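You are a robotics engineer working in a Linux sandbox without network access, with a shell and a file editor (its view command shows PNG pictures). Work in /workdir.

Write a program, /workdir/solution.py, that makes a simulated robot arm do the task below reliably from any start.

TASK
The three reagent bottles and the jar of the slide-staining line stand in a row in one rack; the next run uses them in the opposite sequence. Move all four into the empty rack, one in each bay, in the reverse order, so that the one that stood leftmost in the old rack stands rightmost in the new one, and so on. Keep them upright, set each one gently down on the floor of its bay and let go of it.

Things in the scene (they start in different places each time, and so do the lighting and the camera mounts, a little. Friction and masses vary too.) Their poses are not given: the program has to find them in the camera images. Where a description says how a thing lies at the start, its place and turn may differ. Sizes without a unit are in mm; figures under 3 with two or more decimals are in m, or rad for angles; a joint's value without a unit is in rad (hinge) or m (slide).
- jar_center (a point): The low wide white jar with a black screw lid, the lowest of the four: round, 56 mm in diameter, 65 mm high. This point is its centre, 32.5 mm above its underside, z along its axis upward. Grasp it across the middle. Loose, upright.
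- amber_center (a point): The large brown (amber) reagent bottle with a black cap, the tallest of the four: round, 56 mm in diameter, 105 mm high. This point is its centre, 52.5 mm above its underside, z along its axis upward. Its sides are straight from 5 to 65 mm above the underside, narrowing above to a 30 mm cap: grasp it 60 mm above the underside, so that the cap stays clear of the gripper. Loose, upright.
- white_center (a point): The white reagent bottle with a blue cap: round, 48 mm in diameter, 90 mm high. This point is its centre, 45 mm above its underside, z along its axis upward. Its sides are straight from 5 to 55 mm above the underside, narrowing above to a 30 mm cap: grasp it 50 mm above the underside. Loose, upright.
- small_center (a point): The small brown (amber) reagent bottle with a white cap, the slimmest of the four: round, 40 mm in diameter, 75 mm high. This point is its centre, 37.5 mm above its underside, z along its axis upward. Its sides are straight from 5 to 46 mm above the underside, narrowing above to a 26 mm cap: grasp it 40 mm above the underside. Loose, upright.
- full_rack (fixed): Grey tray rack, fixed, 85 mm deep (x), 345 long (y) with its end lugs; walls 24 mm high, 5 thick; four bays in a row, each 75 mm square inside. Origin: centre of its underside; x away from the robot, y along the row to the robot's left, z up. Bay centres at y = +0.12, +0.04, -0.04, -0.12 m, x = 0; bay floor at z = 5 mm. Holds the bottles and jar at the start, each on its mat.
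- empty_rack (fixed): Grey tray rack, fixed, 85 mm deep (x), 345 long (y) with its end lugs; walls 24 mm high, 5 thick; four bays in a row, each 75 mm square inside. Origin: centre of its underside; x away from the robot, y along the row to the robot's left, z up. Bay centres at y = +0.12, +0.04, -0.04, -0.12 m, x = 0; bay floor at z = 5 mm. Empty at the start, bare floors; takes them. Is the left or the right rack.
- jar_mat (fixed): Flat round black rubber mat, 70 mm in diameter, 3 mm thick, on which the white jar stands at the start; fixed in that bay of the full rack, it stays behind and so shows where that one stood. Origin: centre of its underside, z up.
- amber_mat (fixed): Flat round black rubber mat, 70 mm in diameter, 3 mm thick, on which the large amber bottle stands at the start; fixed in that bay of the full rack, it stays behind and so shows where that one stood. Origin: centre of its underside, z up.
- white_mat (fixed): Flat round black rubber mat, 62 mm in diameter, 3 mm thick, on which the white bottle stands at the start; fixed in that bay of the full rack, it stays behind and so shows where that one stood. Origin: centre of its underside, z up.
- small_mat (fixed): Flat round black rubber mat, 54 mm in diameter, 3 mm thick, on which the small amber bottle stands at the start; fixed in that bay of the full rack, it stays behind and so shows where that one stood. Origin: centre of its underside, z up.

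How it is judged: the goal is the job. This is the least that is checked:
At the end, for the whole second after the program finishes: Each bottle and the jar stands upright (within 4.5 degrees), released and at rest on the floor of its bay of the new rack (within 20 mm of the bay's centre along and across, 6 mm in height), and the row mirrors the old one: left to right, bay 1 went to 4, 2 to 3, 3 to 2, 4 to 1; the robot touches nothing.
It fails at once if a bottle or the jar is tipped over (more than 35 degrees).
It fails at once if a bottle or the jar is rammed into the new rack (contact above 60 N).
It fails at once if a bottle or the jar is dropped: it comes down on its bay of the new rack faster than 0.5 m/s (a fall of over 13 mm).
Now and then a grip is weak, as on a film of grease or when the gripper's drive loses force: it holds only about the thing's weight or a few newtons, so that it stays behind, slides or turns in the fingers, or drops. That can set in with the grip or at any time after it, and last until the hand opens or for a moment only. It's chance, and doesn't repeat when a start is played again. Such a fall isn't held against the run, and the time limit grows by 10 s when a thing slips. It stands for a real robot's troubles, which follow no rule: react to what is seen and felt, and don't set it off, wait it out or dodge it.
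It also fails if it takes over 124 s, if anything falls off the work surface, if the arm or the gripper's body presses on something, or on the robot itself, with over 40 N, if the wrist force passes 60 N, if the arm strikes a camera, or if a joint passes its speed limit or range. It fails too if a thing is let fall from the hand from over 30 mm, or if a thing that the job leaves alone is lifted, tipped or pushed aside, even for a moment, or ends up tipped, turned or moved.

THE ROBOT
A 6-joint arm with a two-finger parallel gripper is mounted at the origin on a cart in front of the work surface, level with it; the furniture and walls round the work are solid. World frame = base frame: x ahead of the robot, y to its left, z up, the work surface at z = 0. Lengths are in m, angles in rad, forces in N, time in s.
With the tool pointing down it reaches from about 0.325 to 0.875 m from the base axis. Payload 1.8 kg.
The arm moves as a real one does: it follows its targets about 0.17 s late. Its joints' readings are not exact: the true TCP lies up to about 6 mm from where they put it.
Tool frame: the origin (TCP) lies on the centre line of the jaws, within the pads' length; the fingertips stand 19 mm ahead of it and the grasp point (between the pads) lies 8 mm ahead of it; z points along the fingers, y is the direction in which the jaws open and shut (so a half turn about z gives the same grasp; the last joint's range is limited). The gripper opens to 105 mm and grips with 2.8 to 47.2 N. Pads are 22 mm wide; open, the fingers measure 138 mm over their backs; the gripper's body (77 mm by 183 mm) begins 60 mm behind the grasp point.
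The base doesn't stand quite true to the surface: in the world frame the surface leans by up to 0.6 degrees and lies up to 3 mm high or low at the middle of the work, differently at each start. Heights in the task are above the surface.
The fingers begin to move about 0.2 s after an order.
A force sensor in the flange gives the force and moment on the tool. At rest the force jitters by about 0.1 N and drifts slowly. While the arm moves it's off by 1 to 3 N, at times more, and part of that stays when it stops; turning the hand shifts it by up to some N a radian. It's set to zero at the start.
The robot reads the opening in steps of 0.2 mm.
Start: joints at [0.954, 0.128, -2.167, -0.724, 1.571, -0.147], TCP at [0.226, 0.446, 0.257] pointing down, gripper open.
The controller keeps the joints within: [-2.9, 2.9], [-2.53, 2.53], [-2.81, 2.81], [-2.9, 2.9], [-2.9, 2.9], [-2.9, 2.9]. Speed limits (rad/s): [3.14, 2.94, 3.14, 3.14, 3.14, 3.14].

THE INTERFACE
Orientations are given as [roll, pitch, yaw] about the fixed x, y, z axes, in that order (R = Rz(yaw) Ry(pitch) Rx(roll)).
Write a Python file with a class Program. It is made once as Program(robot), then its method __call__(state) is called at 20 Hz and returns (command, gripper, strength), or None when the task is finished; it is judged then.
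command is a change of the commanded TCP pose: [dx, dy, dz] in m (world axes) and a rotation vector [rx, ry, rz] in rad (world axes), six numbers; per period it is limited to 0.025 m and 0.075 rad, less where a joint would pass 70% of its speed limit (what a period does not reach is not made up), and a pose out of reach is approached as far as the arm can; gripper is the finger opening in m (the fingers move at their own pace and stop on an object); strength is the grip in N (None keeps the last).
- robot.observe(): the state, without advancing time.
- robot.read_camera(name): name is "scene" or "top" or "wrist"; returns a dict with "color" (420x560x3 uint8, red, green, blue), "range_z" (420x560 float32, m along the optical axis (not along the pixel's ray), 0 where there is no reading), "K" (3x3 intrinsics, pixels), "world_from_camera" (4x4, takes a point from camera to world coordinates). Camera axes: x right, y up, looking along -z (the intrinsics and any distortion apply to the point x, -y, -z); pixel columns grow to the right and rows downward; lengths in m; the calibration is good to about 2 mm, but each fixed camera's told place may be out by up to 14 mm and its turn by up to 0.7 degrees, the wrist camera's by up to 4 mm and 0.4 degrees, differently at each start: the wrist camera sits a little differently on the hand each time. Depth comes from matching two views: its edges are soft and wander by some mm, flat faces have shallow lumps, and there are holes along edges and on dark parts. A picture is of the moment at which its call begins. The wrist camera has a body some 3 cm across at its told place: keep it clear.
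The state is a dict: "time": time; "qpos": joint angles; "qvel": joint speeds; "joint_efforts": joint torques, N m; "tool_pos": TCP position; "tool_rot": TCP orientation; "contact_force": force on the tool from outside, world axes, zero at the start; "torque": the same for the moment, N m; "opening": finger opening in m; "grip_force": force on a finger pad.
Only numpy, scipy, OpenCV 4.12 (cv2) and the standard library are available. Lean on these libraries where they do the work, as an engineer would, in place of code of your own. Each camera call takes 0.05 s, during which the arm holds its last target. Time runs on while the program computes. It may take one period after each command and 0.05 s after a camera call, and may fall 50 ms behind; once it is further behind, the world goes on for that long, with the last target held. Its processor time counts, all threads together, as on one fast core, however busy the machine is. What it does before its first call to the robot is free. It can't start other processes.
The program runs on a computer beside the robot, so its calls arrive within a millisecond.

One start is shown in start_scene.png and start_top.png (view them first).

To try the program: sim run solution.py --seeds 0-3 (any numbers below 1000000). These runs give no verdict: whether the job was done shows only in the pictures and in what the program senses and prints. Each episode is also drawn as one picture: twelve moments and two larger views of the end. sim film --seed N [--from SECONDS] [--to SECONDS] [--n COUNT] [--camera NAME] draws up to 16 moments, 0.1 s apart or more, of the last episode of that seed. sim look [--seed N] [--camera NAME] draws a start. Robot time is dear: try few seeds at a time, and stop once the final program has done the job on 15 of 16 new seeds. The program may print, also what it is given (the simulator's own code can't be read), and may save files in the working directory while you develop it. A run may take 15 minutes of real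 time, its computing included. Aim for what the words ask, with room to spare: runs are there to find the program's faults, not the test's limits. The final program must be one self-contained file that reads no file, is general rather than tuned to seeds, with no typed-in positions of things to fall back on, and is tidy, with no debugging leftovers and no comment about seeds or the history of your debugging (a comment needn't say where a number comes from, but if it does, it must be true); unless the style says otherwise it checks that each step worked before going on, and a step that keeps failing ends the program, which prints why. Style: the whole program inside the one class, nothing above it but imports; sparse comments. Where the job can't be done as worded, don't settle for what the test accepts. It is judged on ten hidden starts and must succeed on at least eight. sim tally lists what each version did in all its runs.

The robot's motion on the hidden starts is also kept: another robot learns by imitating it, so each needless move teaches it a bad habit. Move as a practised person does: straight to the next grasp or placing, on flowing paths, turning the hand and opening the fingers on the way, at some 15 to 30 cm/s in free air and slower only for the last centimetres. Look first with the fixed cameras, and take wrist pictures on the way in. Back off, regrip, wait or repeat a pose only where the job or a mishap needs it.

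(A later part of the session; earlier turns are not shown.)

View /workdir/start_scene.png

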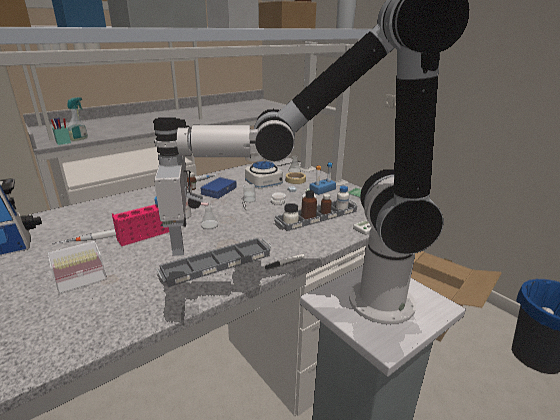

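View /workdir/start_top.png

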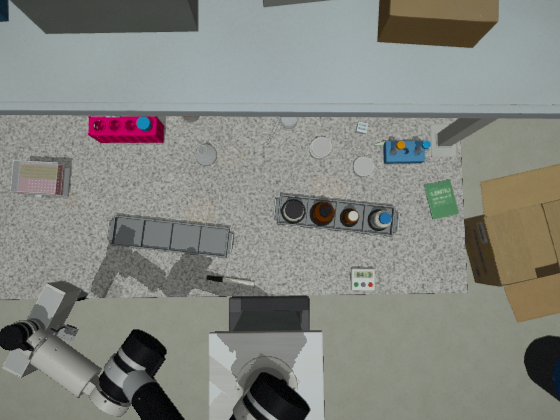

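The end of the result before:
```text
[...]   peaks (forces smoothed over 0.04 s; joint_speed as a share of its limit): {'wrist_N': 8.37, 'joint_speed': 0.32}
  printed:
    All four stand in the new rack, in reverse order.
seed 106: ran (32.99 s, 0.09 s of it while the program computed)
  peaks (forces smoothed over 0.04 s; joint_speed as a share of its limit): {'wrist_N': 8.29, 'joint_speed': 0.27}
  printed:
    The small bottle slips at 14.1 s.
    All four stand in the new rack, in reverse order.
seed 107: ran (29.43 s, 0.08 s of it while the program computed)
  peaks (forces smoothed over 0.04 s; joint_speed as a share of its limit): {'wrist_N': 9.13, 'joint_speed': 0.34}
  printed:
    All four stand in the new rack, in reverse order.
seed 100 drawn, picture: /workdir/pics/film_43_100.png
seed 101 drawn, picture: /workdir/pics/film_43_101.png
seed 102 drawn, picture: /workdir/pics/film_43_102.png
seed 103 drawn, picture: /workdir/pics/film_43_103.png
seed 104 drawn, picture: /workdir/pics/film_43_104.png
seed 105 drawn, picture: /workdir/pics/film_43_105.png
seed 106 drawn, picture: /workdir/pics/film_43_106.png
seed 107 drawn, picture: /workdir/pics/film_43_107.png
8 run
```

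```bash
cd /workdir; sim run solution.py --seeds 108-115; for s in $(seq 100 115); do sim look --seed $s --camera top >/dev/null; done; python3 - <<'E'
import cv2,glob,numpy as np
T=[]
for s in range(100,116):
    e=cv2.imread(sorted(glob.glob(f'pics/film_*_{s}.png'))[-1])[675:,600:];e=cv2.resize(e,(560,420));b=cv2.imread(f'pics/look_{s}.png')
    t=np.vstack([b[125:285,70:460],e[125:285,70:460]]);t=cv2.resize(t,None,fx=1.35,fy=1.35);cv2.putText(t,str(s),(3,20),0,.7,(0,0,255),2);T.append(cv2.copyMakeBorder(t,0,8,0,8,0))
cv2.imwrite('a.png',np.vstack([np.hstack(T[i:i+4]) for i in range(0,16,4)]))
E
```

View /workdir/a.png

```text
seed 108: ran (31.72 s, 0.12 s of it while the program computed)
  peaks (forces smoothed over 0.04 s; joint_speed as a share of its limit): {'wrist_N': 6.86, 'joint_speed': 0.37}
  printed:
    All four stand in the new rack, in reverse order.
seed 109: ran (36.72 s, 0.12 s of it while the program computed)
  peaks (forces smoothed over 0.04 s; joint_speed as a share of its limit): {'wrist_N': 6.18, 'joint_speed': 0.3}
  printed:
    All four stand in the new rack, in reverse order.
seed 110: ran (37.2 s, 0.1 s of it while the program computed)
  peaks (forces smoothed over 0.04 s; joint_speed as a share of its limit): {'wrist_N': 5.16, 'joint_speed': 0.31}
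  printed:
    The small bottle slips at 5.2 s.
    The amber bottle slips at 24.5 s.
    All four stand in the new rack, in reverse order.
seed 111: ran (31.4 s, 0.1 s of it while the program computed)
  peaks (forces smoothed over 0.04 s; joint_speed as a share of its limit): {'wrist_N': 6.39, 'joint_speed': 0.38}
  printed:
    All four stand in the new rack, in reverse order.
seed 112: ran (29.33 s, 0.08 s of it while the program computed)
  peaks (forces smoothed over 0.04 s; joint_speed as a share of its limit): {'wrist_N': 5.92, 'joint_speed': 0.34}
  printed:
    All four stand in the new rack, in reverse order.
seed 113: ran (31.08 s, 0.08 s of it while the program computed)
  peaks (forces smoothed over 0.04 s; joint_speed as a share of its limit): {'wrist_N': 5.59, 'joint_speed': 0.39}
  printed:
    All four stand in the new rack, in reverse order.
seed 114: ran (34.19 s, 0.09 s of it while the program computed)
  peaks (forces smoothed over 0.04 s; joint_speed as a share of its limit): {'wrist_N': 5.33, 'joint_speed': 0.32}
  printed:
    The small bottle slips at 14.1 s.
    All four stand in the new rack, in reverse order.
seed 115: ran (35.79 s, 0.09 s of it while the program computed)
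  peaks (forces smoothed over 0.04 s; joint_speed as a share of its limit): {'wrist_N': 6.08, 'joint_speed': 0.32}
  printed:
    The small bottle slips at 29.2 s.
    All four stand in the new rack, in reverse order.
seed 108 drawn, picture: /workdir/pics/film_51_108.png
seed 109 drawn, picture: /workdir/pics/film_51_109.png
seed 110 drawn, picture: /workdir/pics/film_51_110.png
seed 111 drawn, picture: /workdir/pics/film_51_111.png
seed 112 drawn, picture: /workdir/pics/film_51_112.png
seed 113 drawn, picture: /workdir/pics/film_51_113.png
seed 114 drawn, picture: /workdir/pics/film_51_114.png
seed 115 drawn, picture: /workdir/pics/film_51_115.png
8 run
[ WARN:0@0.032] global loadsave.cpp:275 findDecoder imread_('pics/look_100.png'): can't open/read file: check file path/integrity
Traceback (most recent call last):
  File "<stdin>", line 5, in <module>
TypeError: 'NoneType' object is not subscriptable
```

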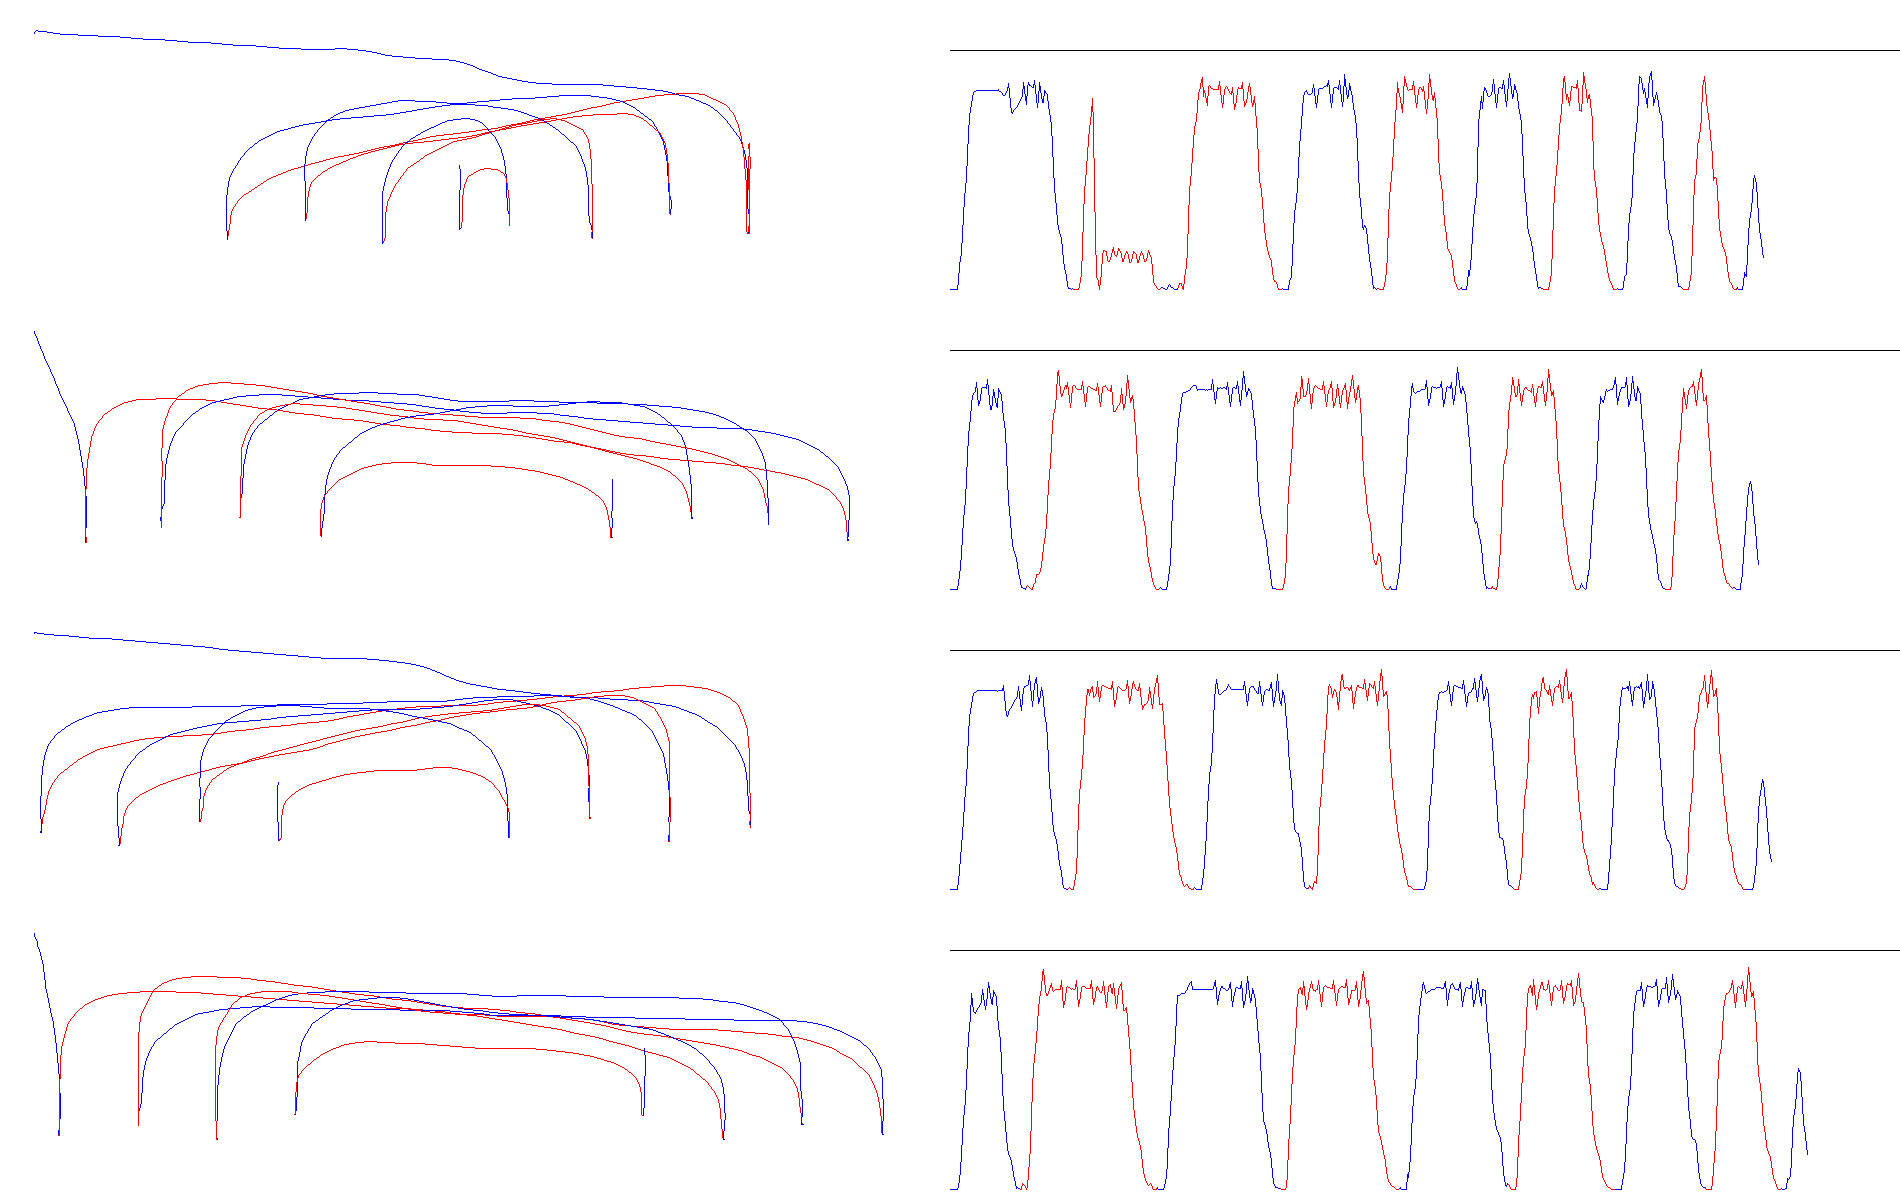

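```bash
cd /workdir; ls pics | grep look; python3 - <<'E'
import cv2,glob,numpy as np,re
looks=sorted(glob.glob('pics/look_*.png'),key=lambda f:int(re.findall(r'\d+',f)[0]))[-16:]
T=[]
for s,l in zip(range(100,116),looks):
    f=cv2.imread(sorted(glob.glob(f'pics/film_*_{s}.png'))[-1]);e=cv2.resize(f[675:,600:],(560,420));b=cv2.imread(l);w=cv2.resize(f[675:,150:510],(150,320))
    t=np.hstack([np.vstack([b[110:270,70:450],e[110:270,70:450]]),w]);cv2.putText(t,str(s),(3,20),0,.7,(0,0,255),2);T.append(cv2.copyMakeBorder(t,0,8,0,8,0))
for n,k in (('a',0),('b',8)):
    cv2.imwrite(n+'.png',cv2.resize(np.vstack([np.hstack(T[i:i+2]) for i in range(k,k+8,2)]),None,fx=1.4,fy=1.4))
E
sim tally solution.py; grep -n -i -E "log\(|seed|open\(" solution.py
```

View /workdir/a.png

View /workdir/b.png

```text
look_1.png
look_10.png
look_11.png
look_12.png
look_13.png
look_14.png
look_15.png
look_16.png
look_17.png
look_18.png
look_19.png
look_2.png
look_3.png
look_4.png
look_5.png
look_6.png
look_7.png
look_8.png
look_9.png
version 1, grab.py: 8 runs, on seeds 0-7; peak wrist force 0 N, highest fall 0 mm, largest shift of a thing to be left alone 0 mm
version 2, fly.py: 1 runs, on seeds 1; peak wrist force 2 N, highest fall 0 mm, largest shift of a thing to be left alone 0 mm
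version 3, dev.py: 1 runs, on seeds 1; peak wrist force 18 N, highest fall 0 mm, largest shift of a thing to be left alone 0 mm
version 4, dev.py: 6 runs, on seeds 2-7; peak wrist force 63 N, highest fall 0 mm, largest shift of a thing to be left alone 0 mm
version 5, dev.py: 6 runs, on seeds 4-5,8-11; peak wrist force 44 N, highest fall 0 mm, largest shift of a thing to be left alone 0 mm
version 6, inj.py: 3 runs, on seeds 4,9,12; peak wrist force 10 N, highest fall 702 mm, largest shift of a thing to be left alone 144 mm
version 7, inj.py: 3 runs, on seeds 7,9,12; peak wrist force 30 N, highest fall 46 mm, largest shift of a thing to be left alone 16 mm
version 8, inj.py: 3 runs, on seeds 5,9,12; peak wrist force 34 N, highest fall 39 mm, largest shift of a thing to be left alone 0 mm
version 9, dev.py: 4 runs, on seeds 20-23; peak wrist force 11 N, highest fall 0 mm, largest shift of a thing to be left alone 0 mm
version 10, solution.py as it stands: 16 runs, on seeds 100-115; peak wrist force 9 N, highest fall 0 mm, largest shift of a thing to be left alone 0 mm
```

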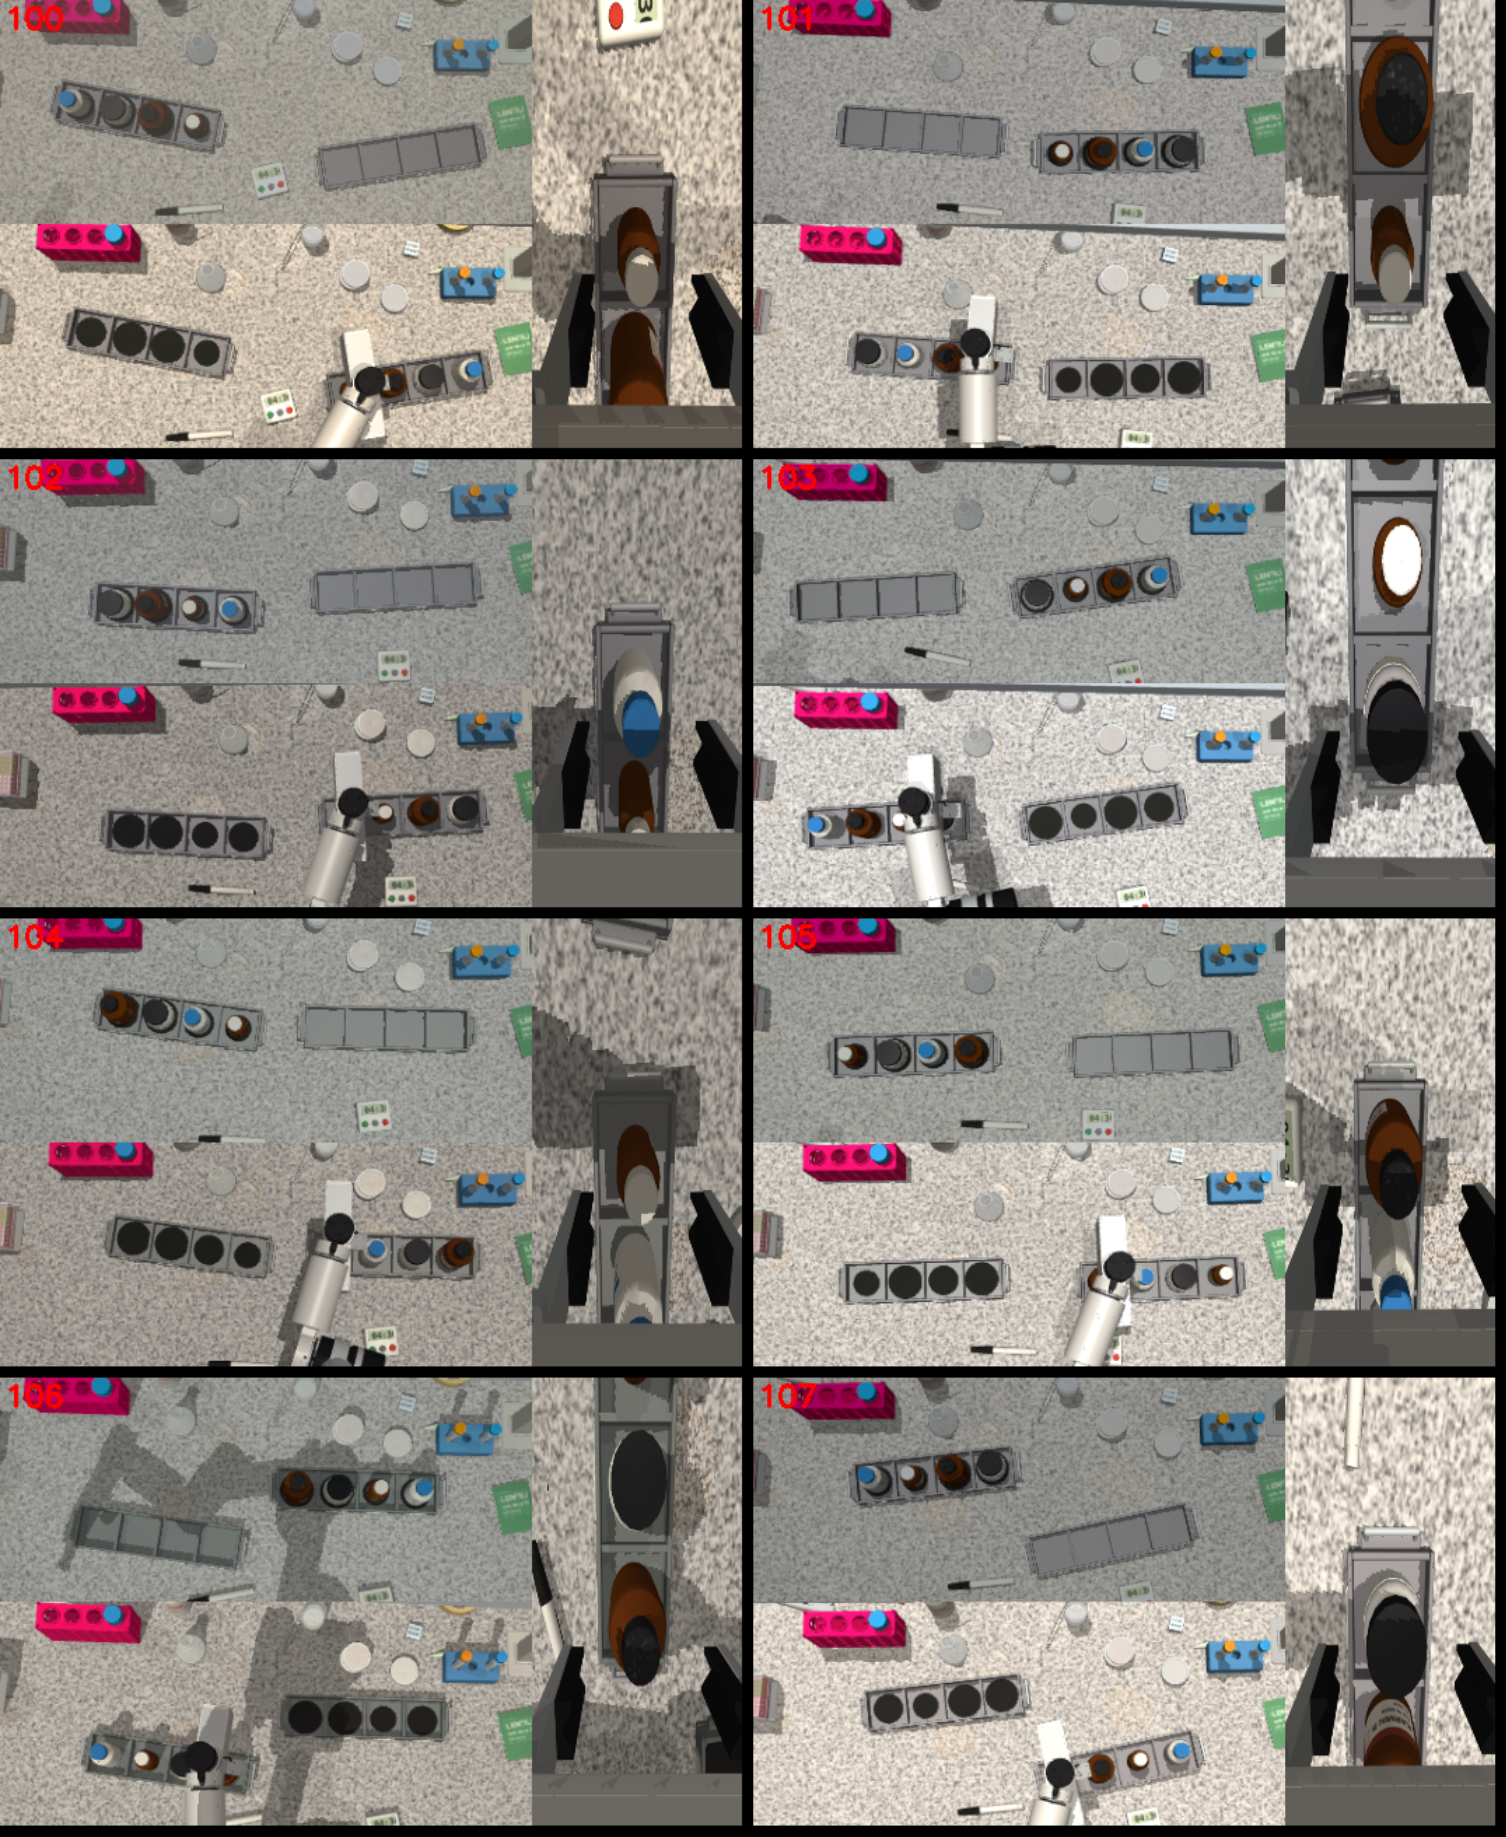

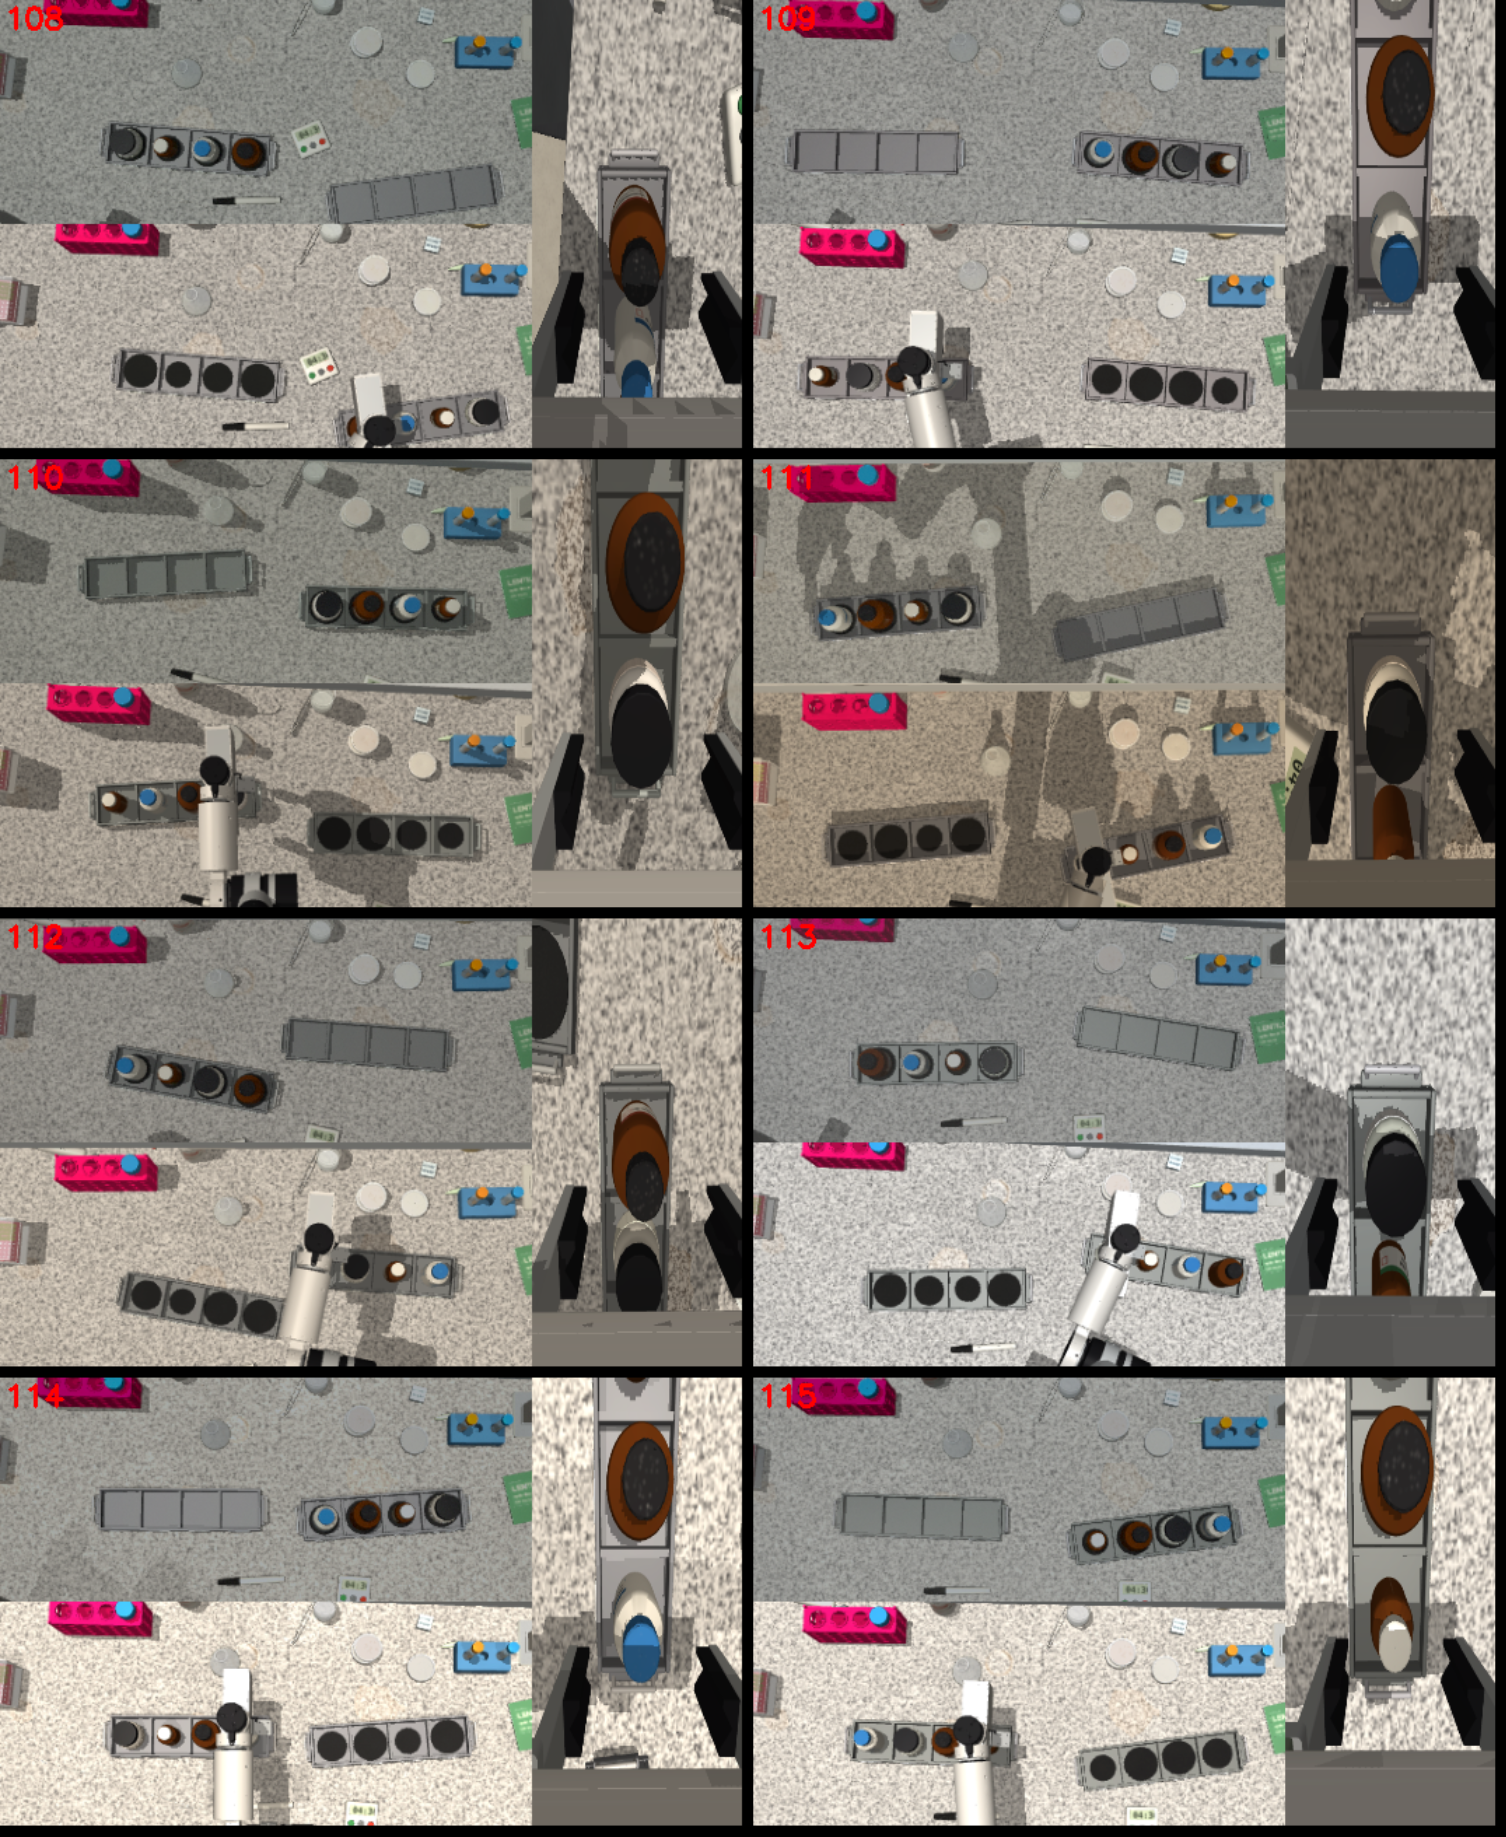

